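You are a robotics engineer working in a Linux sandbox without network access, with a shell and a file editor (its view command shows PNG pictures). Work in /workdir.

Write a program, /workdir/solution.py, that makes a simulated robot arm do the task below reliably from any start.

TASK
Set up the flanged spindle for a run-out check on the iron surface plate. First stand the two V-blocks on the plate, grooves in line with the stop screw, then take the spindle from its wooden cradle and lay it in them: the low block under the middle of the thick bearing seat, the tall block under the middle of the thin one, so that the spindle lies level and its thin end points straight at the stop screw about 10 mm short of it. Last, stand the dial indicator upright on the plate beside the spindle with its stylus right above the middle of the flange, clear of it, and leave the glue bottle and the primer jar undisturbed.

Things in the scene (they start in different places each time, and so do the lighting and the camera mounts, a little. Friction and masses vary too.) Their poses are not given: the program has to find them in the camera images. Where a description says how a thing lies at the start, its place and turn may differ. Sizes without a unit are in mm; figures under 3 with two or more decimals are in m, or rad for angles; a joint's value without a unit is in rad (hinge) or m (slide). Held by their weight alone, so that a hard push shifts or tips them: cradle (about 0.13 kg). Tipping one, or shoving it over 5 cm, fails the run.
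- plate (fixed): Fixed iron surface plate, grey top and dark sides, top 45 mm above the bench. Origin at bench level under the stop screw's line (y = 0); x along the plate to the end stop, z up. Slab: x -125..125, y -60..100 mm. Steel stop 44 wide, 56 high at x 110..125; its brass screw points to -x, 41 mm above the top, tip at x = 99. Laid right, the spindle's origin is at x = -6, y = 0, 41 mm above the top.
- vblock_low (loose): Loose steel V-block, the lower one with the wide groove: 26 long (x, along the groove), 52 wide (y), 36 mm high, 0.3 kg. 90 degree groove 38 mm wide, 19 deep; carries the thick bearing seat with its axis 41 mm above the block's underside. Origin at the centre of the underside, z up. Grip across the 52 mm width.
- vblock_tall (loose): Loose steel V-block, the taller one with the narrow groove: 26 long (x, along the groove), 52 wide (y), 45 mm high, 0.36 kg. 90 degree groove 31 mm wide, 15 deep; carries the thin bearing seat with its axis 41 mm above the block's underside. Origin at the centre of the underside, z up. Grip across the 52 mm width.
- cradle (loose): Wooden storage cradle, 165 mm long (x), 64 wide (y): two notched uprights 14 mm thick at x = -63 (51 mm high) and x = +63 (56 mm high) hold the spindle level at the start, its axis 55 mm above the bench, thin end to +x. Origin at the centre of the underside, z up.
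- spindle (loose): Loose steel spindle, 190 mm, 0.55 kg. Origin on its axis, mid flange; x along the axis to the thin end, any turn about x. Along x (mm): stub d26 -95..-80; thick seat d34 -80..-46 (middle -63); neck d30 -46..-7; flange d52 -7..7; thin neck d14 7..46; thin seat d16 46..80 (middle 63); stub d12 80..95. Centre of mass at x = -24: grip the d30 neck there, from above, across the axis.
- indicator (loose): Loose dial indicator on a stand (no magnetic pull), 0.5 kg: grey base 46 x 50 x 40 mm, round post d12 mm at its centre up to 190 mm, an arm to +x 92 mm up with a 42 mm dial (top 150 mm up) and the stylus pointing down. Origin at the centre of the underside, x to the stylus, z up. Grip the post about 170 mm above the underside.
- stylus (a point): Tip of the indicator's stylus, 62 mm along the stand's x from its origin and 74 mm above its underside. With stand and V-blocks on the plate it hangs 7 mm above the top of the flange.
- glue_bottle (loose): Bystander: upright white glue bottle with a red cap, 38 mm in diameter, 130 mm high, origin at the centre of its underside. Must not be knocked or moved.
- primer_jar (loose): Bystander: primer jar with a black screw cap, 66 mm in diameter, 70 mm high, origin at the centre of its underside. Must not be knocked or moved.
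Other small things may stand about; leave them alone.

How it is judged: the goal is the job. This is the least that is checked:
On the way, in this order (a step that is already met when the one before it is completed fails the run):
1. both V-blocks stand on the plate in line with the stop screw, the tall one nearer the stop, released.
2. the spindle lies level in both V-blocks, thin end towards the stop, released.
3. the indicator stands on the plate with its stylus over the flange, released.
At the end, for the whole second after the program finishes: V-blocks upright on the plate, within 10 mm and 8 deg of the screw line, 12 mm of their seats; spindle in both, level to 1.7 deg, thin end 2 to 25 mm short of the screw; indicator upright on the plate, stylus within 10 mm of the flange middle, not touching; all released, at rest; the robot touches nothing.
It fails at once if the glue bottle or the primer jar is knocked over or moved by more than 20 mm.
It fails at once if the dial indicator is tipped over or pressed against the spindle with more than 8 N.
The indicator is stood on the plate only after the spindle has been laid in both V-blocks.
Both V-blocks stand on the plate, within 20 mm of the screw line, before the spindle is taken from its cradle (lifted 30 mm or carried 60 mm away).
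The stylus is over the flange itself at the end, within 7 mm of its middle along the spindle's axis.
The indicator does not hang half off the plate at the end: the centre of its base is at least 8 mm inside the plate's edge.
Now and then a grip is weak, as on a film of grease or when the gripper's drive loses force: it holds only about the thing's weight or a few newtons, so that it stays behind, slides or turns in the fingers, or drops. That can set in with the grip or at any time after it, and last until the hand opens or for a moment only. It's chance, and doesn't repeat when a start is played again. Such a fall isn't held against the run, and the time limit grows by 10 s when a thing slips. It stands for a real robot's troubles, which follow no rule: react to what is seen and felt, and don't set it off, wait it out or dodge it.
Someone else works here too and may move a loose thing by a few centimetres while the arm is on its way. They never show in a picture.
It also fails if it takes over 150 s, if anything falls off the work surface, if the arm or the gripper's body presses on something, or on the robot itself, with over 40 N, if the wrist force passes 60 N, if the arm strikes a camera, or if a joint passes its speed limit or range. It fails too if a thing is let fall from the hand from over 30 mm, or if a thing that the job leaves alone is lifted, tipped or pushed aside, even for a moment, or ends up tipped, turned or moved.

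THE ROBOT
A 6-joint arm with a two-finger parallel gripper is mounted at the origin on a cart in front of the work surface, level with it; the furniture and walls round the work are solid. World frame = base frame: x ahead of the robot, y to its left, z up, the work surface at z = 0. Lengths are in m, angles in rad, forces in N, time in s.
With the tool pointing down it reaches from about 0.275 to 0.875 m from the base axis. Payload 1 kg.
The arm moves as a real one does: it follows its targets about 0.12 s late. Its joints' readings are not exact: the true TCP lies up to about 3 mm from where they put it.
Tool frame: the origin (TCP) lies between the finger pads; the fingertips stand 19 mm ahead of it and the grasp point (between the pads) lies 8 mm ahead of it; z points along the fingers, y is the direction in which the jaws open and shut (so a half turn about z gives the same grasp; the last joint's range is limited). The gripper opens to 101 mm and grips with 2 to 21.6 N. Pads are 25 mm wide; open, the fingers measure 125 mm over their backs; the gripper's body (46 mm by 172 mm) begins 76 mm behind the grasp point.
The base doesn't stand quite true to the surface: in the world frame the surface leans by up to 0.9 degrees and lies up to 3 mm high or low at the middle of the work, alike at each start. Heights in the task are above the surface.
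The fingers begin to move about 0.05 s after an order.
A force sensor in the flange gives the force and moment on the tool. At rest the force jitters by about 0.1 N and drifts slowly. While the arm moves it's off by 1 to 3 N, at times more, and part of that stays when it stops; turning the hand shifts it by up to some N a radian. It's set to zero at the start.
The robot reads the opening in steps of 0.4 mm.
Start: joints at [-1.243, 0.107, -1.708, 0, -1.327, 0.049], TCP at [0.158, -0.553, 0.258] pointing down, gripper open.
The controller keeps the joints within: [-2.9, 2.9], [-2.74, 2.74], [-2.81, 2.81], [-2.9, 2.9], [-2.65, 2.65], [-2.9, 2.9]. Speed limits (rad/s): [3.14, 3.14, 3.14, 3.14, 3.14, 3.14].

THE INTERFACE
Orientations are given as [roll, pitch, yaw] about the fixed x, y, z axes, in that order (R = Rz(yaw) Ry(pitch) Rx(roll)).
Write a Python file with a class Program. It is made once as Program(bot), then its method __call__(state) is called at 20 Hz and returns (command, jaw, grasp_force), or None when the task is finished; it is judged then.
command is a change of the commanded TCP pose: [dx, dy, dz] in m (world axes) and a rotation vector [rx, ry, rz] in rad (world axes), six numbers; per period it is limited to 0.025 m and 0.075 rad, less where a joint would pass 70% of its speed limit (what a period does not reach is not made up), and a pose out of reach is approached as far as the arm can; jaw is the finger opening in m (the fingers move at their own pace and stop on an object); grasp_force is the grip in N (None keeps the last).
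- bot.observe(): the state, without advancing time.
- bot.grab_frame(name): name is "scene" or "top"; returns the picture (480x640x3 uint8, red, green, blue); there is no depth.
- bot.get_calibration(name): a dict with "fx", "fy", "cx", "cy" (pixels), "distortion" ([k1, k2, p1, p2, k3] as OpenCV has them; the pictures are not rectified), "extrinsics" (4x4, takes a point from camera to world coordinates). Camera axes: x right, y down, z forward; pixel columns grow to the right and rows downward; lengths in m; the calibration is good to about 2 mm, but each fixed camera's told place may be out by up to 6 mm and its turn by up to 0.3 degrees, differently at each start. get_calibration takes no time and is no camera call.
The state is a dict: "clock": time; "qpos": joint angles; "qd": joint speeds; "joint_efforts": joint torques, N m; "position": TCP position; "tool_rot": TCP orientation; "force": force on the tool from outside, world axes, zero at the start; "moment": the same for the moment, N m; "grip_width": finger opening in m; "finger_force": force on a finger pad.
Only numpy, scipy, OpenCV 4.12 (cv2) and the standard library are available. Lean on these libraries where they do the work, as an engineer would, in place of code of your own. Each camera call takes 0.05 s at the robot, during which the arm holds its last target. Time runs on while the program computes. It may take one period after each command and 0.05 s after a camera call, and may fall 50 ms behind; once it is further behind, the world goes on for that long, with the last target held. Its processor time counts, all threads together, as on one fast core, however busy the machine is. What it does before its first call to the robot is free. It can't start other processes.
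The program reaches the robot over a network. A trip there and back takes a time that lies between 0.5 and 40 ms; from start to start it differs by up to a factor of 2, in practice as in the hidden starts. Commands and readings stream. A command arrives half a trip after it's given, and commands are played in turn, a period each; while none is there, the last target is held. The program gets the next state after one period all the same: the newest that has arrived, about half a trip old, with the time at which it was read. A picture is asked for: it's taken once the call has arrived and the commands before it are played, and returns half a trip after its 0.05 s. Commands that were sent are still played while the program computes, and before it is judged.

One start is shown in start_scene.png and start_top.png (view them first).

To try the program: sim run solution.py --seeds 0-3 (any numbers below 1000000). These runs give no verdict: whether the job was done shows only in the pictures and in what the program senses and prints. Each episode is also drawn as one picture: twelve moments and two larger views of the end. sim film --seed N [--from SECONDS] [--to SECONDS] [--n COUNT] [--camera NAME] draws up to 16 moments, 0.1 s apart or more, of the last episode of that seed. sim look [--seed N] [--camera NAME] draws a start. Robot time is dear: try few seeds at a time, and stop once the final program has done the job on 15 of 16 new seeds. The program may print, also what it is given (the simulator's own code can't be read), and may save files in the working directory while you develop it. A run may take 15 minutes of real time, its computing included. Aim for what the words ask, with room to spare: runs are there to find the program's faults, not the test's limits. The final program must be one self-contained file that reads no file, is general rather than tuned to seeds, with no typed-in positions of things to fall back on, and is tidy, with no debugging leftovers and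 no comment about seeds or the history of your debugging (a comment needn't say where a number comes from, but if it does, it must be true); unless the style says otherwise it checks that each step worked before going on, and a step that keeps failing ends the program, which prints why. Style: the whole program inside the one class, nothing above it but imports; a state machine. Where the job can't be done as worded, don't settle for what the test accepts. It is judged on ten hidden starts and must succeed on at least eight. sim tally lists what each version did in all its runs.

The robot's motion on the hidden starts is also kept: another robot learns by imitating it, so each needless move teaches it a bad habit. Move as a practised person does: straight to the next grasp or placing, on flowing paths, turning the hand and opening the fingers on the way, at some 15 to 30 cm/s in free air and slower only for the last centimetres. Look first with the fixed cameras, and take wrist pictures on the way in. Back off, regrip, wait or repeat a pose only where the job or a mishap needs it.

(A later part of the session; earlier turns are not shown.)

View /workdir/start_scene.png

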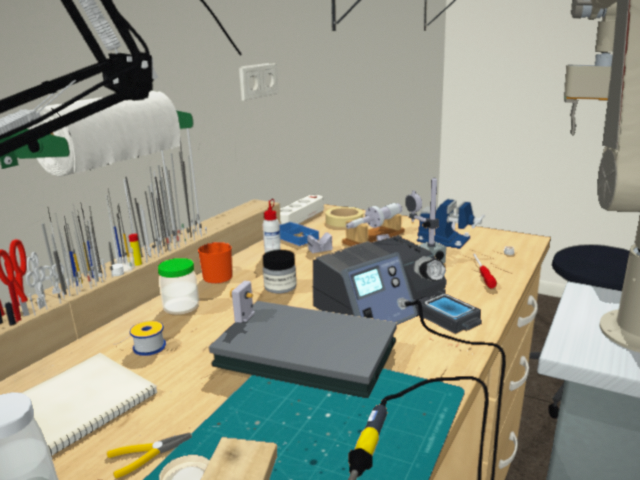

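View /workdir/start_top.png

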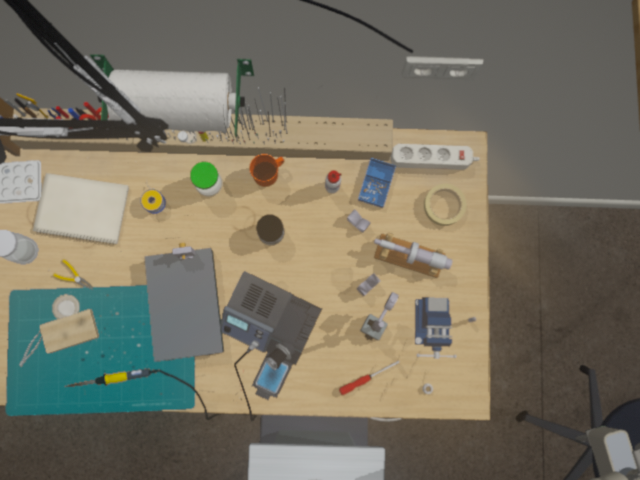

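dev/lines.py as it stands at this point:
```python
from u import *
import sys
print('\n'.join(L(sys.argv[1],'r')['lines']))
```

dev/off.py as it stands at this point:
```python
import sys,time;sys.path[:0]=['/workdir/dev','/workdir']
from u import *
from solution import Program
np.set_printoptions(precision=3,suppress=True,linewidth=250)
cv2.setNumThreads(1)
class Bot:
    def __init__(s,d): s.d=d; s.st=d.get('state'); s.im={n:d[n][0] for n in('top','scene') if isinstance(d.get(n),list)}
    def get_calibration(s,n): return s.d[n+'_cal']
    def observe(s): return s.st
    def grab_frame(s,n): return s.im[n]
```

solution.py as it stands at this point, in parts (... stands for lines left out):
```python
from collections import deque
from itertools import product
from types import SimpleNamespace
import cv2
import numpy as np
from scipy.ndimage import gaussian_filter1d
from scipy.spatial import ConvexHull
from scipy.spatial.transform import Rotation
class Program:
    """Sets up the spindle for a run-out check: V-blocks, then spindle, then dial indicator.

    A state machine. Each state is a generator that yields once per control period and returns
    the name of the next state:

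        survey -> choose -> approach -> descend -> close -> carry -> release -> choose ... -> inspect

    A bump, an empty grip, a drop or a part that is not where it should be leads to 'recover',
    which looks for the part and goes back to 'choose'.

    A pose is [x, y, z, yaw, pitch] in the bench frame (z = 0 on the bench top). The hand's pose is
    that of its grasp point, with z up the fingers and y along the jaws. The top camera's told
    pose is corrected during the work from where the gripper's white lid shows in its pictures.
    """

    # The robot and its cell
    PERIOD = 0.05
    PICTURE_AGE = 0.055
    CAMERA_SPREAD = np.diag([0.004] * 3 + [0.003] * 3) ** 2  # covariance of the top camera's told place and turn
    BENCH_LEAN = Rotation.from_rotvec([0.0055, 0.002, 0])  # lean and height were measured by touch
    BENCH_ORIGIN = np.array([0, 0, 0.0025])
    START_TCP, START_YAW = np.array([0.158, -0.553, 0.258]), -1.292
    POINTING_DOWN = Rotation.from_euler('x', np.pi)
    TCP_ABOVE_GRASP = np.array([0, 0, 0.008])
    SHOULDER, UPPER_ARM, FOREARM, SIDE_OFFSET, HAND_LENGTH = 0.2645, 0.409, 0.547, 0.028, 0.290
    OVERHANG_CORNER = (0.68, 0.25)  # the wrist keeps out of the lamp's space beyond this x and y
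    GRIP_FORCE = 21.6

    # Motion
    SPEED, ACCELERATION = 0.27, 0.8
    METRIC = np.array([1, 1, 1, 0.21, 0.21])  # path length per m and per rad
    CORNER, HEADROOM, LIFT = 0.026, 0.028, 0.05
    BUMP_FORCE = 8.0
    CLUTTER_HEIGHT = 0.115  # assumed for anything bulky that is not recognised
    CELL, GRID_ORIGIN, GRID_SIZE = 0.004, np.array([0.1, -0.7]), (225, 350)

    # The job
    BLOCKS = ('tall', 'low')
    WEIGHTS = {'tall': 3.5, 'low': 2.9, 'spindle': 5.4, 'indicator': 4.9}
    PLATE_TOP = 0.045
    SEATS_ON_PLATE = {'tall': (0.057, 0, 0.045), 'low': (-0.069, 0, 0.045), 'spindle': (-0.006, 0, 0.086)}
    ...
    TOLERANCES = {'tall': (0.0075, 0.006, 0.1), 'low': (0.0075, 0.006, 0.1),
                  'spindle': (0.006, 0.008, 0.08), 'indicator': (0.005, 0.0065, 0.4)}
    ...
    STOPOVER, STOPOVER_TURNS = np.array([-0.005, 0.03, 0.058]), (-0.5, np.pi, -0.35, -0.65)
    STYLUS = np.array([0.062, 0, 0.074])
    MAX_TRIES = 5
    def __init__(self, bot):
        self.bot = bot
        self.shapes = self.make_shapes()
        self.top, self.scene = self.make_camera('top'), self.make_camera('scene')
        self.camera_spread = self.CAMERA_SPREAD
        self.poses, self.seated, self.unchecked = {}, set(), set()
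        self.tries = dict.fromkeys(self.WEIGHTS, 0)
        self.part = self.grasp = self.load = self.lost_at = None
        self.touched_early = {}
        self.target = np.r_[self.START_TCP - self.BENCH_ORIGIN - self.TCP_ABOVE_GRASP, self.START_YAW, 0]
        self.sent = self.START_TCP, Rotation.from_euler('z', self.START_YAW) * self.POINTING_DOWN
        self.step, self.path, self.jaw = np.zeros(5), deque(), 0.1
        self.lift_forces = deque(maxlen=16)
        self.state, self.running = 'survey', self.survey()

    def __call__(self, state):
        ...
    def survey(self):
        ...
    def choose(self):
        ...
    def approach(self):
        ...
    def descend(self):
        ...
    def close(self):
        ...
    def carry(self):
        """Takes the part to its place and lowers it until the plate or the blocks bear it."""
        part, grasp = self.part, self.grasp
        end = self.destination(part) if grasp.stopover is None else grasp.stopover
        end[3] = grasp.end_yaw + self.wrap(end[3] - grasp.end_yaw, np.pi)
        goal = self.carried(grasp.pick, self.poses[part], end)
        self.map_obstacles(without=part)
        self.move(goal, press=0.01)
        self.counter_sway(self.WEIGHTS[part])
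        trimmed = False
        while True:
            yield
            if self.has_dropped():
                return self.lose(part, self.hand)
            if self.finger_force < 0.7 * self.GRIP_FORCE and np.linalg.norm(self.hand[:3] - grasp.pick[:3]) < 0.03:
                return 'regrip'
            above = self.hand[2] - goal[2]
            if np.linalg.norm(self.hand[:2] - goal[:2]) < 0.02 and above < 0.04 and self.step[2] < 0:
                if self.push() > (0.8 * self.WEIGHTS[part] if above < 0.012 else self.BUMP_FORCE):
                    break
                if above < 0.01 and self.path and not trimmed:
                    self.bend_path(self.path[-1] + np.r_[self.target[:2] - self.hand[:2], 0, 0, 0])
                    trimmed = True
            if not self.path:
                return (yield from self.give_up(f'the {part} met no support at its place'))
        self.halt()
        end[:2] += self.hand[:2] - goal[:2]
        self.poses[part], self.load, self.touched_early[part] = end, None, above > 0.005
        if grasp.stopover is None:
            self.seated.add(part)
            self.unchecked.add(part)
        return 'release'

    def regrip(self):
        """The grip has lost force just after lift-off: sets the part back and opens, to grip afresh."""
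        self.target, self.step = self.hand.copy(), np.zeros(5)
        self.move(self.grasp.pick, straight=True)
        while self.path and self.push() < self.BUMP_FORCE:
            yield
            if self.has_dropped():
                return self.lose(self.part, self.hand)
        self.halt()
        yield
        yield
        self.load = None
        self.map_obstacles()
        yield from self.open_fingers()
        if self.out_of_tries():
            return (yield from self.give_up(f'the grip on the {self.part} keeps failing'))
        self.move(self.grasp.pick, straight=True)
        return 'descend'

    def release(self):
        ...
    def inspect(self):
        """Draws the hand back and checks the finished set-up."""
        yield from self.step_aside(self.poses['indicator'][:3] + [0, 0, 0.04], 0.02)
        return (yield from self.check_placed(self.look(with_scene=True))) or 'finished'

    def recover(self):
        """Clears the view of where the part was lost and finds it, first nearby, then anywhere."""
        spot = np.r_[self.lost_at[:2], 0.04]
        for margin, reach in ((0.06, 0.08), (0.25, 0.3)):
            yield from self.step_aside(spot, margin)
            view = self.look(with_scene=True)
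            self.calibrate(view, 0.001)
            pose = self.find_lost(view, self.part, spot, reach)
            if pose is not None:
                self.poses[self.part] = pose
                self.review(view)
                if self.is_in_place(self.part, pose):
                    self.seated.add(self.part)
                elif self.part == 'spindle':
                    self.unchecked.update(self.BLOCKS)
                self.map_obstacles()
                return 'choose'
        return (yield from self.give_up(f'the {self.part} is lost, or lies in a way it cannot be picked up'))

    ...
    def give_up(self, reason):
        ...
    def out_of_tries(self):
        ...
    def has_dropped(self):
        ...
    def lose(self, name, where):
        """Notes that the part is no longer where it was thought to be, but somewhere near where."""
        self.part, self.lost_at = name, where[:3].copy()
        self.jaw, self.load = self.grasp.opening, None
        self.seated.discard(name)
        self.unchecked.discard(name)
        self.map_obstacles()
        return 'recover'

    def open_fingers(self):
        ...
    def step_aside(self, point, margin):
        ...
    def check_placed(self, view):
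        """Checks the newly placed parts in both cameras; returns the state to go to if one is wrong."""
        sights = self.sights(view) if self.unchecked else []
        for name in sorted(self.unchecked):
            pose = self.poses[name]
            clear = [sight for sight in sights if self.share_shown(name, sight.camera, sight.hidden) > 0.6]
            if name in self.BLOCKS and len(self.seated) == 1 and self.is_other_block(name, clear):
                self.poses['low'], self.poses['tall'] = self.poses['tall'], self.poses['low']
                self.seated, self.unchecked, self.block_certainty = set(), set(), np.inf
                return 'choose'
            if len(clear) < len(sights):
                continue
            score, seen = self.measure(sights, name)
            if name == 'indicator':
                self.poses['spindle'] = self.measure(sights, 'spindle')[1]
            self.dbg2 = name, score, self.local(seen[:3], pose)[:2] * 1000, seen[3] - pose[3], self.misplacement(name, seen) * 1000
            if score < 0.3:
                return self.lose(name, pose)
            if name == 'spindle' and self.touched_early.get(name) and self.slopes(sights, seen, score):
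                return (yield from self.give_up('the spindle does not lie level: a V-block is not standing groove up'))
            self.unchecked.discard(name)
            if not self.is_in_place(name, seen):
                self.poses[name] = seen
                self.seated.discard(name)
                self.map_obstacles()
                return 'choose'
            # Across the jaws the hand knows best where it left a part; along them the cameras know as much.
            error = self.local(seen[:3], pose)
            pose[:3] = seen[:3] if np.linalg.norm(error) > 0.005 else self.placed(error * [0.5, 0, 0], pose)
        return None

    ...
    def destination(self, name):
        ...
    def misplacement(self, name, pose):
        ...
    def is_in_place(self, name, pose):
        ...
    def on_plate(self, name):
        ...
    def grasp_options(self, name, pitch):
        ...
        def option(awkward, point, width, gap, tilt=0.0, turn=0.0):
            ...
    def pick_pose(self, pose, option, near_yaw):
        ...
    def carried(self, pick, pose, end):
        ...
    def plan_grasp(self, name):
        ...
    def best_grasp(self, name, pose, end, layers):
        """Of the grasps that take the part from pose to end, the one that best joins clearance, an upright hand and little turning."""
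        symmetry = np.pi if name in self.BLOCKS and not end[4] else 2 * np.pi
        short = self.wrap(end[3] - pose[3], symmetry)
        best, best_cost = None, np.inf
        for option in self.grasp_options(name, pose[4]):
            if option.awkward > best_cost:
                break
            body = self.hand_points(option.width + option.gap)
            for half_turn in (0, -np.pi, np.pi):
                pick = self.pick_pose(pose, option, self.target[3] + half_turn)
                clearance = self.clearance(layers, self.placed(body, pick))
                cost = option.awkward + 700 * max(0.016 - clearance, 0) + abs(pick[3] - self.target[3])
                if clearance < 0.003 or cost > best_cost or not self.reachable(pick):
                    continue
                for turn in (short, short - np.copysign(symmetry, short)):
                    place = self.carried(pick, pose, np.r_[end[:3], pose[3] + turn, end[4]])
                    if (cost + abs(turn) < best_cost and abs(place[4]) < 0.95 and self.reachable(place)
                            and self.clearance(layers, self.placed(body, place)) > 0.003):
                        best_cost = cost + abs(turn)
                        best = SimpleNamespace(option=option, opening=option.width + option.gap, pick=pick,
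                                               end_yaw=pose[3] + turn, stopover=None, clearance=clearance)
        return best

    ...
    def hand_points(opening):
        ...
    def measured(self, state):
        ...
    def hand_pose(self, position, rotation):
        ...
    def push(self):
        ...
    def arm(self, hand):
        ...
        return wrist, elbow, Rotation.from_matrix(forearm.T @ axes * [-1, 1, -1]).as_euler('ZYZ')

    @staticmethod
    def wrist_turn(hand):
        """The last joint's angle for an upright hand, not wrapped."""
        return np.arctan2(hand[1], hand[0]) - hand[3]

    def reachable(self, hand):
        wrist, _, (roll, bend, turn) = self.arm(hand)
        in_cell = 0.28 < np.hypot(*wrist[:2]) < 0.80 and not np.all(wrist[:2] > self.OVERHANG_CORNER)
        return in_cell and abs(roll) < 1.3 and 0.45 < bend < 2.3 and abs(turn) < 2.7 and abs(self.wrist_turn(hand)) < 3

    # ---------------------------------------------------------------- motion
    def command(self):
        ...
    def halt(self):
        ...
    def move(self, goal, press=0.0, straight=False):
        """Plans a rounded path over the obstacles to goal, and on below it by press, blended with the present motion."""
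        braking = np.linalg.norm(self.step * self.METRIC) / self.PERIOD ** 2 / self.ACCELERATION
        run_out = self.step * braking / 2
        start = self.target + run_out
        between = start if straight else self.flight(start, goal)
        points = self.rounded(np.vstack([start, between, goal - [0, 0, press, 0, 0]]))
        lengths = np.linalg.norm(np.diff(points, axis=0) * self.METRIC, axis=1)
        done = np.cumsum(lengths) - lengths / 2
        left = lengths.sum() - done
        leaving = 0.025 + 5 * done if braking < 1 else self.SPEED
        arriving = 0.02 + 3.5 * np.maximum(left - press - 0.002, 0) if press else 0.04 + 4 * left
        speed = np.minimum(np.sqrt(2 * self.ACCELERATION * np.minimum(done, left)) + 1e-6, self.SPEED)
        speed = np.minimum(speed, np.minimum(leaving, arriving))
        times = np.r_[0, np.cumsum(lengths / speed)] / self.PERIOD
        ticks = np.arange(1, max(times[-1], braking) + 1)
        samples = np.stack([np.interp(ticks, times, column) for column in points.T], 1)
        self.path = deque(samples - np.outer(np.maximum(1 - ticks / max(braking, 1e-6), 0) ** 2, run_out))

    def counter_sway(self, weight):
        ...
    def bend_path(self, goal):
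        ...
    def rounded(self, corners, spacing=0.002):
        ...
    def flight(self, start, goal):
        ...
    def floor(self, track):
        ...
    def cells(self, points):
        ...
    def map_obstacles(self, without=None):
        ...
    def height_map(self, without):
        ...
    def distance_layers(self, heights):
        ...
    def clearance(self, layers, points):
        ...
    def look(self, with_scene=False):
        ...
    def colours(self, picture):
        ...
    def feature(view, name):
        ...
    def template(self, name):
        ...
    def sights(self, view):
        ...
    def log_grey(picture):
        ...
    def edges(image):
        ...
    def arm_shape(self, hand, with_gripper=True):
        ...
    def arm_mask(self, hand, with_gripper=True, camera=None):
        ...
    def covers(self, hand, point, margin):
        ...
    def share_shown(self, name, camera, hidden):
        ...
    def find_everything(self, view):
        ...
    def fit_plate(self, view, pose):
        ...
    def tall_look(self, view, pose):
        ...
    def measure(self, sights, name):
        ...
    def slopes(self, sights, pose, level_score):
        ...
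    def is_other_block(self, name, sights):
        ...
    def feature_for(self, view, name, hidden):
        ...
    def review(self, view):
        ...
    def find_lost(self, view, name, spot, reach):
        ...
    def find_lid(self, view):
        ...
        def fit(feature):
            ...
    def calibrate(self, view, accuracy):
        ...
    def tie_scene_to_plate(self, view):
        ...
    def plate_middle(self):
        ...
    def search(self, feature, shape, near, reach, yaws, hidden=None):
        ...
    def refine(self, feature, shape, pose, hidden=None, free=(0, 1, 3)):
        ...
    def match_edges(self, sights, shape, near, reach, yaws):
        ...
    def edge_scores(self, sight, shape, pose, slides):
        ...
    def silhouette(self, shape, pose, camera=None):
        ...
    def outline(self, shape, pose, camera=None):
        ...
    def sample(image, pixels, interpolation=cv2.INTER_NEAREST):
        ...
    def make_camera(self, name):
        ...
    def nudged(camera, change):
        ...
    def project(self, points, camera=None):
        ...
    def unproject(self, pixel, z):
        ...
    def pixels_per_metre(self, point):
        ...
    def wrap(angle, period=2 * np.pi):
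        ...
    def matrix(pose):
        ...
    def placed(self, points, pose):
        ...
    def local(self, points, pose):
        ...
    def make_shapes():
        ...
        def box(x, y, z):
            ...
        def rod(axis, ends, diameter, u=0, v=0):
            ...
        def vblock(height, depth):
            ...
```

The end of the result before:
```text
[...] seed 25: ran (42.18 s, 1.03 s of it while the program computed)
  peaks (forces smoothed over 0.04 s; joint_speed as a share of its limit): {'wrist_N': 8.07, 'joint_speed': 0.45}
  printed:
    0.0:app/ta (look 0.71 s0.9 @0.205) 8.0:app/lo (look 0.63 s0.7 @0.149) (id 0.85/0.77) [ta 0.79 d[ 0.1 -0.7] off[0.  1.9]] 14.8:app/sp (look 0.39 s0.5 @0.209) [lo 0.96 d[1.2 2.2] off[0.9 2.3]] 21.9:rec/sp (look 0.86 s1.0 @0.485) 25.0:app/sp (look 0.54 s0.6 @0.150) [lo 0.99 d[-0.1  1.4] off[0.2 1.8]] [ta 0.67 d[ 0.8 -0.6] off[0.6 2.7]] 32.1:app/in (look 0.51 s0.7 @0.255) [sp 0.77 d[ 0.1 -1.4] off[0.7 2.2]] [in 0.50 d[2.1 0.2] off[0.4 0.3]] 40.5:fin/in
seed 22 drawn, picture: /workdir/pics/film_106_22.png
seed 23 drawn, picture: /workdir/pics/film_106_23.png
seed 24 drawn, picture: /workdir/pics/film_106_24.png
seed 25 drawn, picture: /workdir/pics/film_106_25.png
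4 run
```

```bash
cd /workdir && cat > dev/qd.py <<'E'
import pickle,sys,numpy as np
np.set_printoptions(precision=2,suppress=True,linewidth=220)
for sd in sys.argv[1:]:
    L=pickle.load(open('/workdir/data/r%s.pkl'%sd,'rb'))['log']
    Q=np.array([l['s']['qd'] for l in L]);i=np.abs(Q).max(1).argmax()
    e=[(l['mode'][:2],((l['pos']-l['target'][:3])*1e3).round(1)) for k,l in enumerate(L[:-1]) if l['mode']=='close' and L[k+1]['mode']!='close']
    print(sd,'%.1f'%L[i]['s']['clock'],L[i]['mode'],L[i]['part'],Q[i],np.array(L[i]['s']['qpos']),L[i]['target'],*[x[1] for x in e])
E
python3 dev/qd.py 19 21 22 23 25; python3 dev/lines.py 23 | grep -v dbg | cut -c1-200; python3 - <<'E'
import pickle,numpy as np
for sd in (22,23):
    L=pickle.load(open('/workdir/data/r%s.pkl'%sd,'rb'))['log']
    for l in L:
        if l['part']=='spindle' and l['mode']=='carry' and (l['jaw']>0 or abs(l['s']['grip_width']-.0294)>.001): print(sd,round(l['s']['clock'],2),l['jaw'],l['pos'].round(3),l['s']['grip_width'])
E
```

View /workdir/pics/film_106_25.png

```text
19 23.4 carry low [ 0.37 -0.06 -0.06 -0.81  0.04  1.84] [ 0.58  0.24 -1.76  0.23 -1.06 -1.18] [ 0.5   0.37  0.13  1.46 -0.1 ] [0.3 0.1 0.5] [ 0.2  0.3 -0.7] [ 0.2 -0.1  0.5] [ 0.8 -0.2  0.5] [0.7 0.7 0.5] [0.4 0.1 0.2] [ 0.3  0.2 -0.7] [0.6 0.3 0. ]
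21 31.3 carry low [ 0.39 -0.12 -0.1  -0.87  0.14  1.89] [ 0.5   0.23 -1.78  0.31 -1.02 -1.2 ] [ 0.52  0.34  0.13  1.37 -0.17] [1.3 0.3 0.3] [-0.1  0.4 -0.8] [0.8 0.8 2. ] [0.8 0.6 0.6] [0.9 0.5 0.4] [1.  0.2 0.5] [1.4 0.9 1.2] [0.5 0.2 0.2] [ 0.3  0.1 -0.6] [ 0.6  0.3 -0. ]
22 14.6 approach spindle [-0.62 -0.03  0.01  0.34 -0.05 -1.36] [ 0.54 -0.11 -2.12 -0.07 -0.93  0.33] [ 0.48  0.19  0.16  0.34 -0.2 ] [ 1.1 -0.   0.5] [1.2 0.6 0.9] [0.6 0.2 0.1] [0.6 0.2 0. ]
23 7.8 carry tall [ 0.53  0.02 -0.03 -1.04 -0.1   2.2 ] [ 0.44  0.1  -1.94 -0.1  -0.67  0.23] [ 0.6   0.27  0.16  0.1  -0.45] [0.9 0.  0.4] [ 1.8 -0.8  0.5] [ 1.3 -1.5  0.1] [ 1.2 -1.2 -0.3]
25 9.9 approach low [-0.46  0.17  0.1   0.35  0.11 -1.4 ] [ 0.19  0.23 -1.81 -0.16 -1.    0.99] [ 0.63  0.02  0.12 -0.57 -0.14] [1.1 0.8 0.9] [1.1 0.3 0.9] [-1.3  0.5  0. ] [0.8 0.1 0.3] [ 0.3  0.2 -0.2]
0.00 survey None [0. 0. 0. 0. 0.] None
0.00 choose None [ 0.158 -0.551  0.245 -1.293  0.003] None
0.00 approach tall [ 0.158 -0.551  0.245 -1.293  0.003] (array([ 0.715, -0.01 ,  0.028,  1.898, -0.45 ]), 0.08199999999999999, 0.016, None)
4.44 descend tall [ 0.669 -0.055  0.104  1.626 -0.409] (array([ 0.712, -0.006,  0.028,  1.898, -0.45 ]), 0.08199999999999999, 0.016, None)
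5.19 close tall [ 0.712 -0.006  0.03   1.899 -0.449] (array([ 0.712, -0.006,  0.028,  1.898, -0.45 ]), 0.08199999999999999, 0.016, None)
5.55 carry tall [ 0.712 -0.006  0.028  1.899 -0.45 ] (array([ 0.712, -0.006,  0.028,  1.898, -0.45 ]), 0.08199999999999999, 0.016, None)
9.10 release tall [ 0.58   0.321  0.074 -0.219 -0.453] (array([ 0.712, -0.006,  0.028,  1.898, -0.45 ]), 0.08199999999999999, 0.016, None)
9.27 choose tall [ 0.58   0.321  0.073 -0.221 -0.451] (array([ 0.712, -0.006,  0.028,  1.898, -0.45 ]), 0.08199999999999999, 0.016, None)
9.27 approach low [ 0.58   0.321  0.073 -0.221 -0.451] (array([0.638, 0.109, 0.025, 0.151, 0.   ]), 0.08199999999999999, 0.053, None)
10.53 descend low [ 0.622  0.172  0.12   0.035 -0.146] (array([0.638, 0.109, 0.025, 0.151, 0.   ]), 0.08199999999999999, 0.053, None)
11.28 close low [ 0.641  0.109  0.029  0.161 -0.003] (array([0.638, 0.109, 0.025, 0.151, 0.   ]), 0.08199999999999999, 0.053, None)
11.61 carry low [ 0.64   0.108  0.025  0.16  -0.002] (array([0.64 , 0.108, 0.025, 0.151, 0.   ]), 0.08199999999999999, 0.053, None)
14.21 release low [ 0.459  0.346  0.07  -0.221 -0.001] (array([0.64 , 0.108, 0.025, 0.151, 0.   ]), 0.08199999999999999, 0.053, None)
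14.37 choose low [ 0.459  0.348  0.071 -0.221 -0.003] (array([0.64 , 0.108, 0.025, 0.151, 0.   ]), 0.08199999999999999, 0.053, None)
14.37 approach spindle [ 0.459  0.348  0.071 -0.221 -0.003] (array([ 0.568, -0.341,  0.052,  0.986,  0.   ]), 0.068, 0.013, None)
17.33 descend spindle [ 0.553 -0.241  0.154  0.808  0.   ] (array([ 0.568, -0.341,  0.052,  0.986,  0.   ]), 0.068, 0.013, None)
18.28 close spindle [ 0.57  -0.342  0.055  0.995  0.   ] (array([ 0.568, -0.341,  0.052,  0.986,  0.   ]), 0.068, 0.013, None)
18.66 carry spindle [ 0.57  -0.343  0.052  0.994  0.   ] (array([ 0.57 , -0.343,  0.052,  0.986,  0.   ]), 0.068, 0.013, None)
22.51 release spindle [ 0.495  0.337  0.092 -0.197 -0.001] (array([ 0.57 , -0.343,  0.052,  0.986,  0.   ]), 0.068, 0.013, None)
22.68 choose spindle [ 0.496  0.338  0.092 -0.197 -0.004] (array([ 0.57 , -0.343,  0.052,  0.986,  0.   ]), 0.068, 0.013, None)
22.68 approach indicator [ 0.496  0.338  0.092 -0.197 -0.004] (array([ 0.435, -0.074,  0.169, -0.451,  0.   ]), 0.05, 0.063, None)
24.59 descend indicator [ 0.448  0.001  0.231 -0.398 -0.01 ] (array([ 0.435, -0.074,  0.169, -0.451,  0.   ]), 0.05, 0.063, None)
25.29 close indicator [ 0.436 -0.075  0.174 -0.441 -0.002] (array([ 0.435, -0.074,  0.169, -0.451,  0.   ]), 0.05, 0.063, None)
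25.68 carry indicator [ 0.436 -0.076  0.169 -0.441 -0.   ] (array([ 0.436, -0.076,  0.169, -0.451,  0.   ]), 0.05, 0.063, None)
29.28 release indicator [ 0.536  0.392  0.214 -0.221 -0.004] (array([ 0.436, -0.076,  0.169, -0.451,  0.   ]), 0.05, 0.063, None)
29.45 choose indicator [ 0.536  0.392  0.213 -0.221 -0.003] (array([ 0.436, -0.076,  0.169, -0.451,  0.   ]), 0.05, 0.063, None)
29.45 inspect indicator [ 0.536  0.392  0.213 -0.221 -0.003] (array([ 0.436, -0.076,  0.169, -0.451,  0.   ]), 0.05, 0.063, None)
30.50 finished indicator [ 0.537  0.431  0.272 -0.221  0.001] (array([ 0.436, -0.076,  0.169, -0.451,  0.   ]), 0.05, 0.063, None)
22 20.77 0.036 [0.472 0.302 0.099] 0.02944
22 20.82 0.036 [0.472 0.302 0.096] 0.02944
23 22.41 0.036 [0.495 0.337 0.096] 0.02944
23 22.46 0.036 [0.495 0.337 0.093] 0.02944
```

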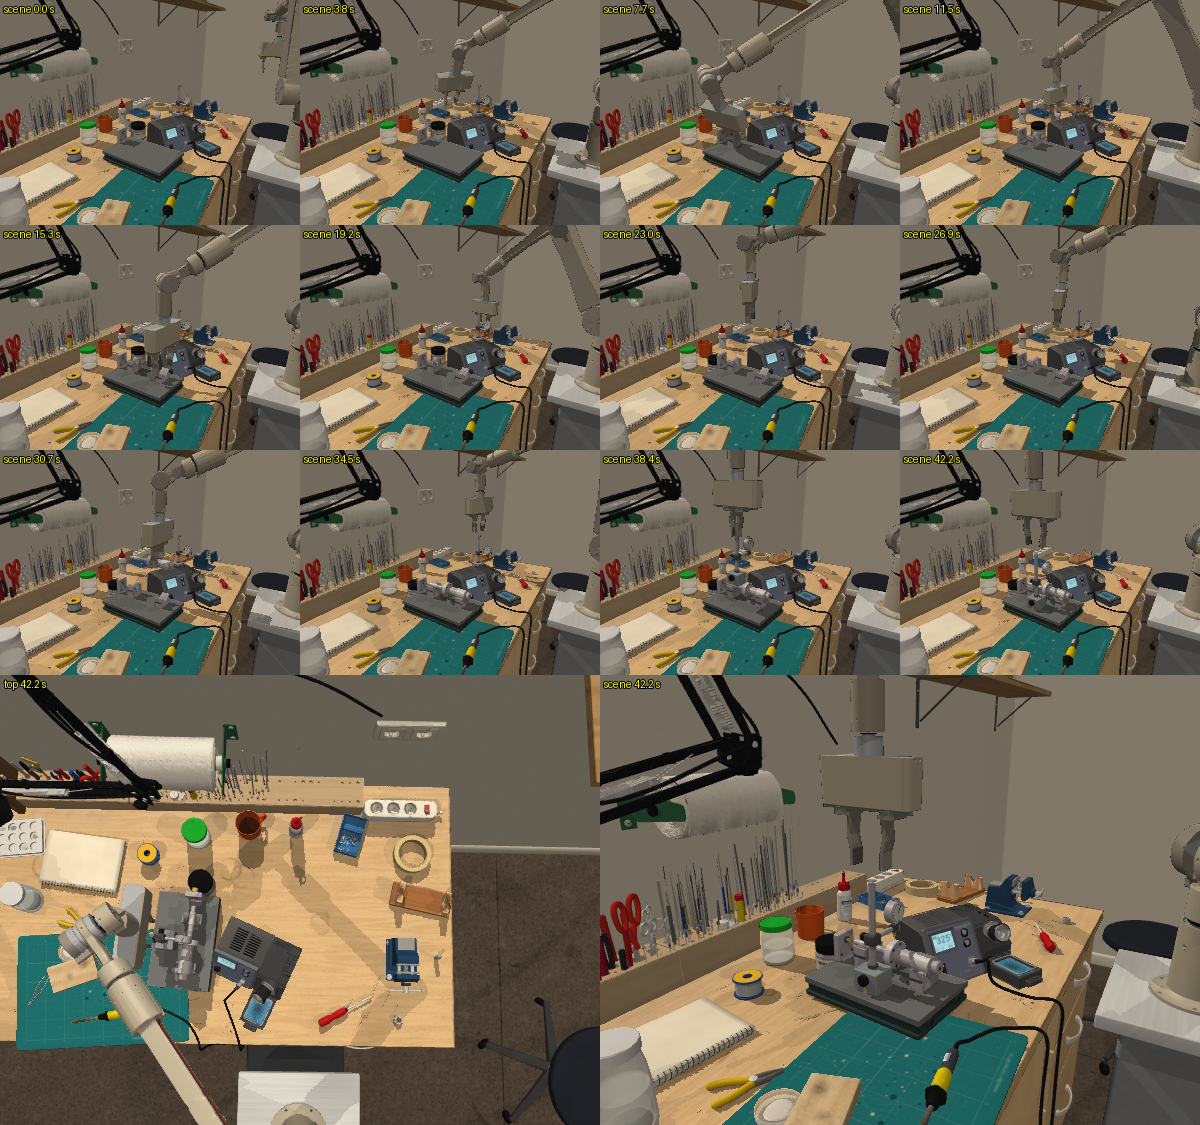

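```bash
cd /workdir && python3 - <<'E'
s=open('solution.py').read()
def rep(a,b):
    global s
    assert s.count(a)==1,a
    s=s.replace(a,b)
rep("""        done = np.cumsum(lengths) - lengths / 2
""","""        lengths = np.maximum(lengths, self.wrist_travel(points) * self.SPEED / self.WRIST_SPEED)
        done = np.cumsum(lengths) - lengths / 2
""")
rep("    SPEED, ACCELERATION = 0.27, 0.8\n","    SPEED, ACCELERATION, WRIST_SPEED = 0.27, 0.8, 1.6\n")
rep("""    def reachable(self, hand):""","""    def wrist_travel(self, points):
        \"\"\"For each step along the hand poses, how far the busiest wrist joint turns.\"\"\"
        some = np.linspace(0, len(points) - 1, len(points) // 10 + 2).astype(int)
        angles = np.unwrap([self.arm(hand)[2] for hand in points[some]], axis=0)
        rates = np.abs(np.diff(angles, axis=0)).max(1) / np.diff(some)
        return np.interp(np.arange(len(points) - 1), (some[1:] + some[:-1]) / 2, rates)

    def reachable(self, hand):""")
open('solution.py','w').write(s)
E
cd dev; cat > e14.py <<'E'
from off import *
for s in range(int(sys.argv[1]),int(sys.argv[2])):
    p=Program(Bot(L(s)));v=p.look(True);p.find_everything(v);p.map_obstacles();out=[];T=0;bad=False;cpu=0
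    def fly(goal,press=0):
        global T,bad,cpu
        t=time.process_time();p.move(goal,press);cpu=max(cpu,time.process_time()-t);P=np.array(p.path);p.target=goal.copy();p.step=np.zeros(5);T+=len(P)*.05
        Q=np.unwrap([p.arm(h)[2] for h in P],axis=0);W=np.array([p.arm(h)[0] for h in P])
        a=(np.abs(np.diff(Q,axis=0)).max()*20,Q[:,1].min(),np.abs(Q[:,2]).max(),np.abs(Q[:,0]).max(),np.hypot(W[:,0],W[:,1]).min())
        b=a[0]>1.8 or a[1]<.4 or a[2]>2.8 or a[3]>1.5 or a[4]<.27 or np.all(W[:,:2]>p.OVERHANG_CORNER,1).any()
        if b:bad=True;out.append('%s v%.1f bend%.2f turn%.2f roll%.2f r%.2f'%(p.part,*a))
    for p.part in('tall','low','spindle','indicator'):
        g=p.plan_grasp(p.part)
        if not g:out.append(p.part+' NONE');bad=True;break
        fly(g.pick);pose=p.poses[p.part];p.load=p.local(p.placed(np.vstack(p.shapes[p.part]),pose),g.pick)
        end=p.destination(p.part);end[3]=g.end_yaw+p.wrap(end[3]-g.end_yaw,np.pi);p.map_obstacles(p.part);fly(p.carried(g.pick,pose,end),.01)
        p.poses[p.part]=end;p.load=None;p.map_obstacles()
    if bad or s%10==0:print(s,'%.1f s cpu %.0f'%(T,cpu*1e3),out)
E
python3 e14.py 0 60
```

```text
0 30.3 s cpu 7 []
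10 28.3 s cpu 6 []
20 29.2 s cpu 6 []
30 26.8 s cpu 6 []
40 28.1 s cpu 5 []
50 27.1 s cpu 6 []
```

```bash
cd /workdir && cp solution.py dev/with_hooks.py && python3 - <<'E'
import re
s=open('solution.py').read()
def rep(a,b):
    global s
    assert s.count(a)==1,a
    s=s.replace(a,b)
s='\n'.join(l for l in s.split('\n') if not re.search(r'self\.(dbg\d?|scores|haze)\b',l))
rep("end_yaw=pose[3] + turn, stopover=None, clearance=clearance)","end_yaw=pose[3] + turn, stopover=None)")
rep("""    A bump, an empty grip, a drop or a part that is not where it should be leads to 'recover',
    which looks for the part and goes back to 'choose'.
""","""    A bump, an empty grip, a drop or a part that has gone missing leads to 'recover', which looks
    for the part and goes back to 'choose'. A grip that loses force at lift-off leads to 'regrip'.
    Both cameras check each placed part, and one that is out of place is placed again.
""")
rep("        self.touched_early = {}\n","        self.first_view = self.plate_pixel = self.clutter_mask = self.clutter = self.heights_near = None\n        self.block_certainty, self.touched_early = 0.0, False\n")
rep("self.poses[part], self.load, self.touched_early[part] = end","self.poses[part], self.load, self.touched_early = end")
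rep("self.touched_early.get(name)","self.touched_early")
rep("""        trimmed = False
        while True:
""","""        trimmed, above = False, 0
        while self.path:
""")
rep("""            if not self.path:
                return (yield from self.give_up(f'the {part} met no support at its place'))
""","")
rep("""        self.target, self.step = self.hand.copy(), np.zeros(5)
""","""        print(f'The grip on the {self.part} has lost force: gripping afresh.')
        self.target, self.step = self.hand.copy(), np.zeros(5)
""")
rep("""        spot = np.r_[self.lost_at[:2], 0.04]
""","""        print(f'The {self.part} is not where it should be: looking for it.')
        spot = np.r_[self.lost_at[:2], 0.04]
""")
rep("""            self.unchecked.discard(name)
            if not self.is_in_place(name, seen):
""","""            self.unchecked.discard(name)
            along, across, _ = 1000 * self.misplacement(name, seen)
            print(f'The {name} is seen {along:.1f} mm along and {across:.1f} mm across the plate from its place.')
            if not self.is_in_place(name, seen):
""")
rep("""        return (yield from self.check_placed(self.look(with_scene=True))) or 'finished'
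""","""        setback = yield from self.check_placed(self.look(with_scene=True))
        if setback:
            return setback
        print(f'The set-up is built, but the cameras could not check: {", ".join(sorted(self.unchecked))}.'
              if self.unchecked else 'The set-up is complete.')
        return 'finished'
""")
rep("""            if name in self.BLOCKS and len(self.seated) == 1 and self.is_other_block(name, clear):
""","""            if name in self.BLOCKS and len(self.seated) == 1 and self.is_other_block(name, clear):
                print('The V-blocks were mistaken for each other: moving the first one to its own seat.')
""")
s=s.replace("'tall'","'tall block'").replace("'low'","'low block'")
open('solution.py','w').write(s)
E
awk 'length>125{print FILENAME":"NR": "length": "$0}' solution.py; python3 -m pyflakes solution.py 2>/dev/null; grep -n "dbg\|seed" solution.py
```

```text
solution.py:445: 135:         """Of the grasps that take the part from pose to end, the one that best joins clearance, an upright hand and little turning."""
solution.py:707: 126:         return [wrist + piece @ forearm for piece in self.shapes['forearm']] + [self.placed(piece, hand) for piece in gripper]
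solution.py:729: 134:         for name, z, turn, needed in (('plate', 0, np.pi, 0.4), ('spindle', 0.055, 2 * np.pi, 0.5), ('indicator', 0, 2 * np.pi, 0.45),
solution.py:730: 148:                                       ('jar', 0, 0.1, 0.4), ('bottle', 0, 0.1, 0.4), ('low block', 0, np.pi, 0.35), ('tall block', 0, np.pi, 0.35)):
solution.py:766: 135:         return max(pose, other_way, key=lambda way: detail[cv2.dilate(self.silhouette(stop, way), np.ones((7, 7))) & inner > 0].mean())
solution.py:784: 131:         return any(self.match_edges(sights, self.shapes['spindle'], guess, 0.014, pose[3:4])[0] > level_score for guess in propped)
solution.py:1034: 130:         flat = cv2.undistortPoints(((pixel - self.top.centre) / self.top.focal)[None], np.eye(3), np.r_[self.top.barrel, 0, 0, 0])
solution.py:1073: 132:             'plate': [box((-125, 125), (-60, 100), (44, 45)), box((110, 125), (-22, 22), (45, 101)), rod('x', (99, 135), 9, 0, 86)],
solution.py:1077: 131:             'cradle': [box((-83, 83), (-32, 32), (0, 10)), box((-70, -56), (-32, 32), (0, 51)), box((56, 70), (-32, 32), (0, 56))],
```

```bash
cd /workdir && python3 - <<'E'
s=open('solution.py').read()
def rep(a,b):
    global s
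    assert s.count(a)==1,a
    s=s.replace(a,b)
rep('"""Of the grasps that take the part from pose to end, the one that best joins clearance, an upright hand and little turning."""','"""The grasp from pose to end that best joins clearance, an upright hand and little turning."""')
rep("""        return [wrist + piece @ forearm for piece in self.shapes['forearm']] + [self.placed(piece, hand) for piece in gripper]""",
"""        return ([wrist + piece @ forearm for piece in self.shapes['forearm']]
                + [self.placed(piece, hand) for piece in gripper])""")
rep("""        for name, z, turn, needed in (('plate', 0, np.pi, 0.4), ('spindle', 0.055, 2 * np.pi, 0.5), ('indicator', 0, 2 * np.pi, 0.45),
                                      ('jar', 0, 0.1, 0.4), ('bottle', 0, 0.1, 0.4), ('low block', 0, np.pi, 0.35), ('tall block', 0, np.pi, 0.35)):
""","""        wanted = (('plate', 0, np.pi, 0.4), ('spindle', 0.055, 2 * np.pi, 0.5), ('indicator', 0, 2 * np.pi, 0.45),
                  ('jar', 0, 0.1, 0.4), ('bottle', 0, 0.1, 0.4),
                  ('low block', 0, np.pi, 0.35), ('tall block', 0, np.pi, 0.35))
        for name, z, turn, needed in wanted:
""")
rep("""        return max(pose, other_way, key=lambda way: detail[cv2.dilate(self.silhouette(stop, way), np.ones((7, 7))) & inner > 0].mean())
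""","""
        def detail_at_stop(way):
            return detail[cv2.dilate(self.silhouette(stop, way), np.ones((7, 7))) & inner > 0].mean()

        return max(pose, other_way, key=detail_at_stop)
""")
rep("""        return any(self.match_edges(sights, self.shapes['spindle'], guess, 0.014, pose[3:4])[0] > level_score for guess in propped)""",
"""        fits = (self.match_edges(sights, self.shapes['spindle'], guess, 0.014, pose[3:4]) for guess in propped)
        return any(score > level_score for score, _ in fits)""")
rep("""        flat = cv2.undistortPoints(((pixel - self.top.centre) / self.top.focal)[None], np.eye(3), np.r_[self.top.barrel, 0, 0, 0])
""","""        distorted = (pixel - self.top.centre) / self.top.focal
        flat = cv2.undistortPoints(distorted[None], np.eye(3), np.r_[self.top.barrel, 0, 0, 0])
""")
rep("(45, 101)), rod('x', (99, 135), 9, 0, 86)],","(45, 101)),\n                      rod('x', (99, 135), 9, 0, 86)],")
rep("(0, 51)), box((56, 70), (-32, 32), (0, 56))],","(0, 51)),\n                       box((56, 70), (-32, 32), (0, 56))],")
open('solution.py','w').write(s)
E
sed -n 1,345p solution.py
```

```text
from collections import deque
from itertools import product
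from types import SimpleNamespace

import cv2
import numpy as np
from scipy.ndimage import gaussian_filter1d
from scipy.spatial import ConvexHull
from scipy.spatial.transform import Rotation


class Program:
    """Sets up the spindle for a run-out check: V-blocks, then spindle, then dial indicator.

    A state machine. Each state is a generator that yields once per control period and returns
    the name of the next state:

        survey -> choose -> approach -> descend -> close -> carry -> release -> choose ... -> inspect

    A bump, an empty grip, a drop or a part that has gone missing leads to 'recover', which looks
    for the part and goes back to 'choose'. A grip that loses force at lift-off leads to 'regrip'.
    Both cameras check each placed part, and one that is out of place is placed again.

    A pose is [x, y, z, yaw, pitch] in the bench frame (z = 0 on the bench top). The hand's pose is
    that of its grasp point, with z up the fingers and y along the jaws. The top camera's told
    pose is corrected during the work from where the gripper's white lid shows in its pictures.
    """

    # The robot and its cell
    PERIOD = 0.05
    PICTURE_AGE = 0.055
    CAMERA_SPREAD = np.diag([0.004] * 3 + [0.003] * 3) ** 2  # covariance of the top camera's told place and turn
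    BENCH_LEAN = Rotation.from_rotvec([0.0055, 0.002, 0])  # lean and height were measured by touch
    BENCH_ORIGIN = np.array([0, 0, 0.0025])
    START_TCP, START_YAW = np.array([0.158, -0.553, 0.258]), -1.292
    POINTING_DOWN = Rotation.from_euler('x', np.pi)
    TCP_ABOVE_GRASP = np.array([0, 0, 0.008])
    SHOULDER, UPPER_ARM, FOREARM, SIDE_OFFSET, HAND_LENGTH = 0.2645, 0.409, 0.547, 0.028, 0.290
    OVERHANG_CORNER = (0.68, 0.25)  # the wrist keeps out of the lamp's space beyond this x and y
    GRIP_FORCE = 21.6

    # Motion
    SPEED, ACCELERATION, WRIST_SPEED = 0.27, 0.8, 1.6
    METRIC = np.array([1, 1, 1, 0.21, 0.21])  # path length per m and per rad
    CORNER, HEADROOM, LIFT = 0.026, 0.028, 0.05
    BUMP_FORCE = 8.0
    CLUTTER_HEIGHT = 0.115  # assumed for anything bulky that is not recognised
    CELL, GRID_ORIGIN, GRID_SIZE = 0.004, np.array([0.1, -0.7]), (225, 350)

    # The job
    BLOCKS = ('tall block', 'low block')
    WEIGHTS = {'tall block': 3.5, 'low block': 2.9, 'spindle': 5.4, 'indicator': 4.9}
    PLATE_TOP = 0.045
    SEATS_ON_PLATE = {'tall block': (0.057, 0, 0.045), 'low block': (-0.069, 0, 0.045), 'spindle': (-0.006, 0, 0.086)}
    # how far a placed part may be seen off its place: along the plate, across it, turned
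    TOLERANCES = {'tall block': (0.0075, 0.006, 0.1), 'low block': (0.0075, 0.006, 0.1),
                  'spindle': (0.006, 0.008, 0.08), 'indicator': (0.005, 0.0065, 0.4)}
    # where on the plate a fallen block may be laid, and how turned, to be gripped anew and stood up
    STOPOVER, STOPOVER_TURNS = np.array([-0.005, 0.03, 0.058]), (-0.5, np.pi, -0.35, -0.65)
    STYLUS = np.array([0.062, 0, 0.074])
    MAX_TRIES = 5

    def __init__(self, bot):
        self.bot = bot
        self.shapes = self.make_shapes()
        self.top, self.scene = self.make_camera('top'), self.make_camera('scene')
        self.camera_spread = self.CAMERA_SPREAD
        self.poses, self.seated, self.unchecked = {}, set(), set()
        self.tries = dict.fromkeys(self.WEIGHTS, 0)
        self.part = self.grasp = self.load = self.lost_at = None
        self.first_view = self.plate_pixel = self.clutter_mask = self.clutter = self.heights_near = None
        self.block_certainty, self.touched_early = 0.0, False
        self.target = np.r_[self.START_TCP - self.BENCH_ORIGIN - self.TCP_ABOVE_GRASP, self.START_YAW, 0]
        self.sent = self.START_TCP, Rotation.from_euler('z', self.START_YAW) * self.POINTING_DOWN
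        self.step, self.path, self.jaw = np.zeros(5), deque(), 0.1
        self.lift_forces = deque(maxlen=16)
        self.state, self.running = 'survey', self.survey()

    def __call__(self, state):
        self.hand = self.hand_pose(*self.measured(state))
        self.width, self.finger_force = state['grip_width'], state['finger_force']
        self.lift_forces.append(state['force'][2])
        while self.state != 'finished':
            try:
                next(self.running)
                return self.command(), self.jaw, self.GRIP_FORCE
            except StopIteration as end:
                self.state = end.value
                if self.state != 'finished':
                    self.running = getattr(self, self.state)()
        return None

    # ---------------------------------------------------------------- states

    def survey(self):
        """Finds everything while the arm is still out of the way."""
        view = self.look(with_scene=True)
        missing = self.find_everything(view)
        if missing:
            return (yield from self.give_up(f'cannot find the {missing}'))
        self.first_view = view
        self.tie_scene_to_plate(view)
        self.map_obstacles()
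        return 'choose'

    def choose(self):
        """Picks the next part and a grasp for it, and sets off."""
        blocks = sorted(set(self.BLOCKS) - self.seated, key=lambda name: (not self.on_plate(name), name != 'tall block'))
        waiting = blocks or [name for name in ('spindle', 'indicator') if name not in self.seated][:1]
        if not waiting:
            return 'inspect'
        for self.part in waiting:
            self.grasp = self.plan_grasp(self.part)
            if self.grasp:
                break
        else:
            return (yield from self.give_up(f'there is no free way to grasp the {self.part}'))
        if self.out_of_tries():
            return (yield from self.give_up(f'the {self.part} is not in place after {self.MAX_TRIES} tries'))
        self.move(self.grasp.pick)
        return 'approach'

    def approach(self):
        """Flies in and takes a last look just before the arm hides the part."""
        start, goal = self.hand[:3], self.grasp.pick[:3]
        while self.path and np.linalg.norm(self.hand[:3] - goal) > 0.125:
            ahead = self.hand + self.step
            if np.linalg.norm(ahead[:2] - goal[:2]) < 0.2 and self.covers(ahead, goal, 0.006):
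                break
            if np.linalg.norm(self.hand[:3] - start) > 0.06:
                self.jaw = self.grasp.opening
            yield
        self.jaw = self.grasp.opening
        if self.on_plate(self.part) or self.covers(self.hand, goal, -0.01):
            return 'descend'
        view = self.look()
        self.calibrate(view, 0.0025)
        moved, seen = self.review(view)
        yield
        if self.part not in seen:
            return self.lose(self.part, self.poses[self.part])
        self.map_obstacles()
        if moved:
            self.grasp = self.plan_grasp(self.part)
            if not self.grasp:
                return self.lose(self.part, self.poses[self.part])
            self.jaw = self.grasp.opening
            self.move(self.grasp.pick)
        else:
            self.grasp.pick = self.pick_pose(self.poses[self.part], self.grasp.option, self.grasp.pick[3])
            self.bend_path(self.grasp.pick)
        return 'descend'

    def descend(self):
        """Brings the open fingers down round the part."""
        while self.path:
            if self.push() > self.BUMP_FORCE:
                self.halt()
                return self.lose(self.part, self.poses[self.part])
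            yield
        yield
        return 'close'

    def close(self):
        """Grips the part. While the fingers shut, the cameras check what was placed before."""
        self.jaw = 0
        yield
        yield
        view = self.look(with_scene=bool(self.unchecked))
        self.calibrate(view, 0.001)
        setback = yield from self.check_placed(view)
        if setback:
            yield from self.open_fingers()
            return setback
        for _ in range(20):
            yield
            if self.finger_force > 0.7 * self.GRIP_FORCE:
                break
        if abs(self.width - self.grasp.option.width) > 0.004:
            yield from self.open_fingers()
            return self.lose(self.part, self.poses[self.part])
        pose, pick = self.poses[self.part], self.grasp.pick
        pick[:3] = self.hand[:3]
        jaw_axis = self.matrix(pick)[:, 1]
        pose[:3] += jaw_axis * ((pick[:3] - pose[:3]) @ jaw_axis)
        self.load = self.local(self.placed(np.vstack(self.shapes[self.part]), pose), pick)
        return 'carry'

    def carry(self):
        """Takes the part to its place and lowers it until the plate or the blocks bear it."""
        part, grasp = self.part, self.grasp
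        end = self.destination(part) if grasp.stopover is None else grasp.stopover
        end[3] = grasp.end_yaw + self.wrap(end[3] - grasp.end_yaw, np.pi)
        goal = self.carried(grasp.pick, self.poses[part], end)
        self.map_obstacles(without=part)
        self.move(goal, press=0.01)
        self.counter_sway(self.WEIGHTS[part])
        trimmed, above = False, 0
        while self.path:
            yield
            if self.has_dropped():
                return self.lose(part, self.hand)
            if self.finger_force < 0.7 * self.GRIP_FORCE and np.linalg.norm(self.hand[:3] - grasp.pick[:3]) < 0.03:
                return 'regrip'
            above = self.hand[2] - goal[2]
            if np.linalg.norm(self.hand[:2] - goal[:2]) < 0.02 and above < 0.04 and self.step[2] < 0:
                if self.push() > (0.8 * self.WEIGHTS[part] if above < 0.012 else self.BUMP_FORCE):
                    break
                if above < 0.01 and self.path and not trimmed:
                    self.bend_path(self.path[-1] + np.r_[self.target[:2] - self.hand[:2], 0, 0, 0])
                    trimmed = True
        self.halt()
        end[:2] += self.hand[:2] - goal[:2]
        self.poses[part], self.load, self.touched_early = end, None, above > 0.005
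        if grasp.stopover is None:
            self.seated.add(part)
            self.unchecked.add(part)
        return 'release'

    def regrip(self):
        """The grip has lost force just after lift-off: sets the part back and opens, to grip afresh."""
        print(f'The grip on the {self.part} has lost force: gripping afresh.')
        self.target, self.step = self.hand.copy(), np.zeros(5)
        self.move(self.grasp.pick, straight=True)
        while self.path and self.push() < self.BUMP_FORCE:
            yield
            if self.has_dropped():
                return self.lose(self.part, self.hand)
        self.halt()
        yield
        yield
        self.load = None
        self.map_obstacles()
        yield from self.open_fingers()
        if self.out_of_tries():
            return (yield from self.give_up(f'the grip on the {self.part} keeps failing'))
        self.move(self.grasp.pick, straight=True)
        return 'descend'

    def release(self):
        """Lets go. While the fingers open, the top camera sees the rest of the bench."""
        self.jaw = self.grasp.opening
        yield
        view = self.look()
        self.calibrate(view, 0.001)
        self.review(view)
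        self.map_obstacles()
        yield from self.open_fingers()
        return 'choose'

    def inspect(self):
        """Draws the hand back and checks the finished set-up."""
        yield from self.step_aside(self.poses['indicator'][:3] + [0, 0, 0.04], 0.02)
        setback = yield from self.check_placed(self.look(with_scene=True))
        if setback:
            return setback
        print(f'The set-up is built, but the cameras could not check: {", ".join(sorted(self.unchecked))}.'
              if self.unchecked else 'The set-up is complete.')
        return 'finished'

    def recover(self):
        """Clears the view of where the part was lost and finds it, first nearby, then anywhere."""
        print(f'The {self.part} is not where it should be: looking for it.')
        spot = np.r_[self.lost_at[:2], 0.04]
        for margin, reach in ((0.06, 0.08), (0.25, 0.3)):
            yield from self.step_aside(spot, margin)
            view = self.look(with_scene=True)
            self.calibrate(view, 0.001)
            pose = self.find_lost(view, self.part, spot, reach)
            if pose is not None:
                self.poses[self.part] = pose
                self.review(view)
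                if self.is_in_place(self.part, pose):
                    self.seated.add(self.part)
                elif self.part == 'spindle':
                    self.unchecked.update(self.BLOCKS)
                self.map_obstacles()
                return 'choose'
        return (yield from self.give_up(f'the {self.part} is lost, or lies in a way it cannot be picked up'))

    # ---------------------------------------------------------------- steps shared by the states

    def give_up(self, reason):
        print(f'Stopped in state "{self.state}": {reason}.')
        self.halt()
        yield
        return 'finished'

    def out_of_tries(self):
        self.tries[self.part] += 1
        return self.tries[self.part] > self.MAX_TRIES

    def has_dropped(self):
        return self.width < self.grasp.option.width - 0.003

    def lose(self, name, where):
        """Notes that the part is no longer where it was thought to be, but somewhere near where."""
        self.part, self.lost_at = name, where[:3].copy()
        self.jaw, self.load = self.grasp.opening, None
        self.seated.discard(name)
        self.unchecked.discard(name)
        self.map_obstacles()
        return 'recover'

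    def open_fingers(self):
        self.jaw = self.grasp.opening
        for _ in range(12):
            if self.width > self.grasp.option.width + 0.008:
                break
            yield

    def step_aside(self, point, margin):
        """Moves to the nearest free hand pose that leaves the point in the top camera's view."""
        for distance, angle in product(np.arange(0, 0.5, 0.04), np.radians([90, -90, 135, -135, 45, -45, 180])):
            goal = np.r_[self.hand[:2] + distance * np.array([np.cos(angle), np.sin(angle)]), 0, self.target[3], 0]
            goal[3] += self.wrist_turn(goal) - np.clip(self.wrist_turn(goal), -2.4, 2.4)
            goal[2] = max(self.floor(goal[None])[0], self.hand[2], 0.12)
            if self.reachable(goal) and not self.covers(goal, point, margin):
                self.move(goal)
                break
        while self.path:
            yield
        for _ in range(3):
            yield

    def check_placed(self, view):
        """Checks the newly placed parts in both cameras; returns the state to go to if one is wrong."""
        sights = self.sights(view) if self.unchecked else []
        for name in sorted(self.unchecked):
            pose = self.poses[name]
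            clear = [sight for sight in sights if self.share_shown(name, sight.camera, sight.hidden) > 0.6]
            if name in self.BLOCKS and len(self.seated) == 1 and self.is_other_block(name, clear):
                print('The V-blocks were mistaken for each other: moving the first one to its own seat.')
                self.poses['low block'], self.poses['tall block'] = self.poses['tall block'], self.poses['low block']
                self.seated, self.unchecked, self.block_certainty = set(), set(), np.inf
                return 'choose'
            if len(clear) < len(sights):
                continue
            score, seen = self.measure(sights, name)
            if name == 'indicator':
                self.poses['spindle'] = self.measure(sights, 'spindle')[1]
            if score < 0.3:
                return self.lose(name, pose)
            if name == 'spindle' and self.touched_early and self.slopes(sights, seen, score):
                return (yield from self.give_up('the spindle does not lie level: a V-block is not standing groove up'))
```

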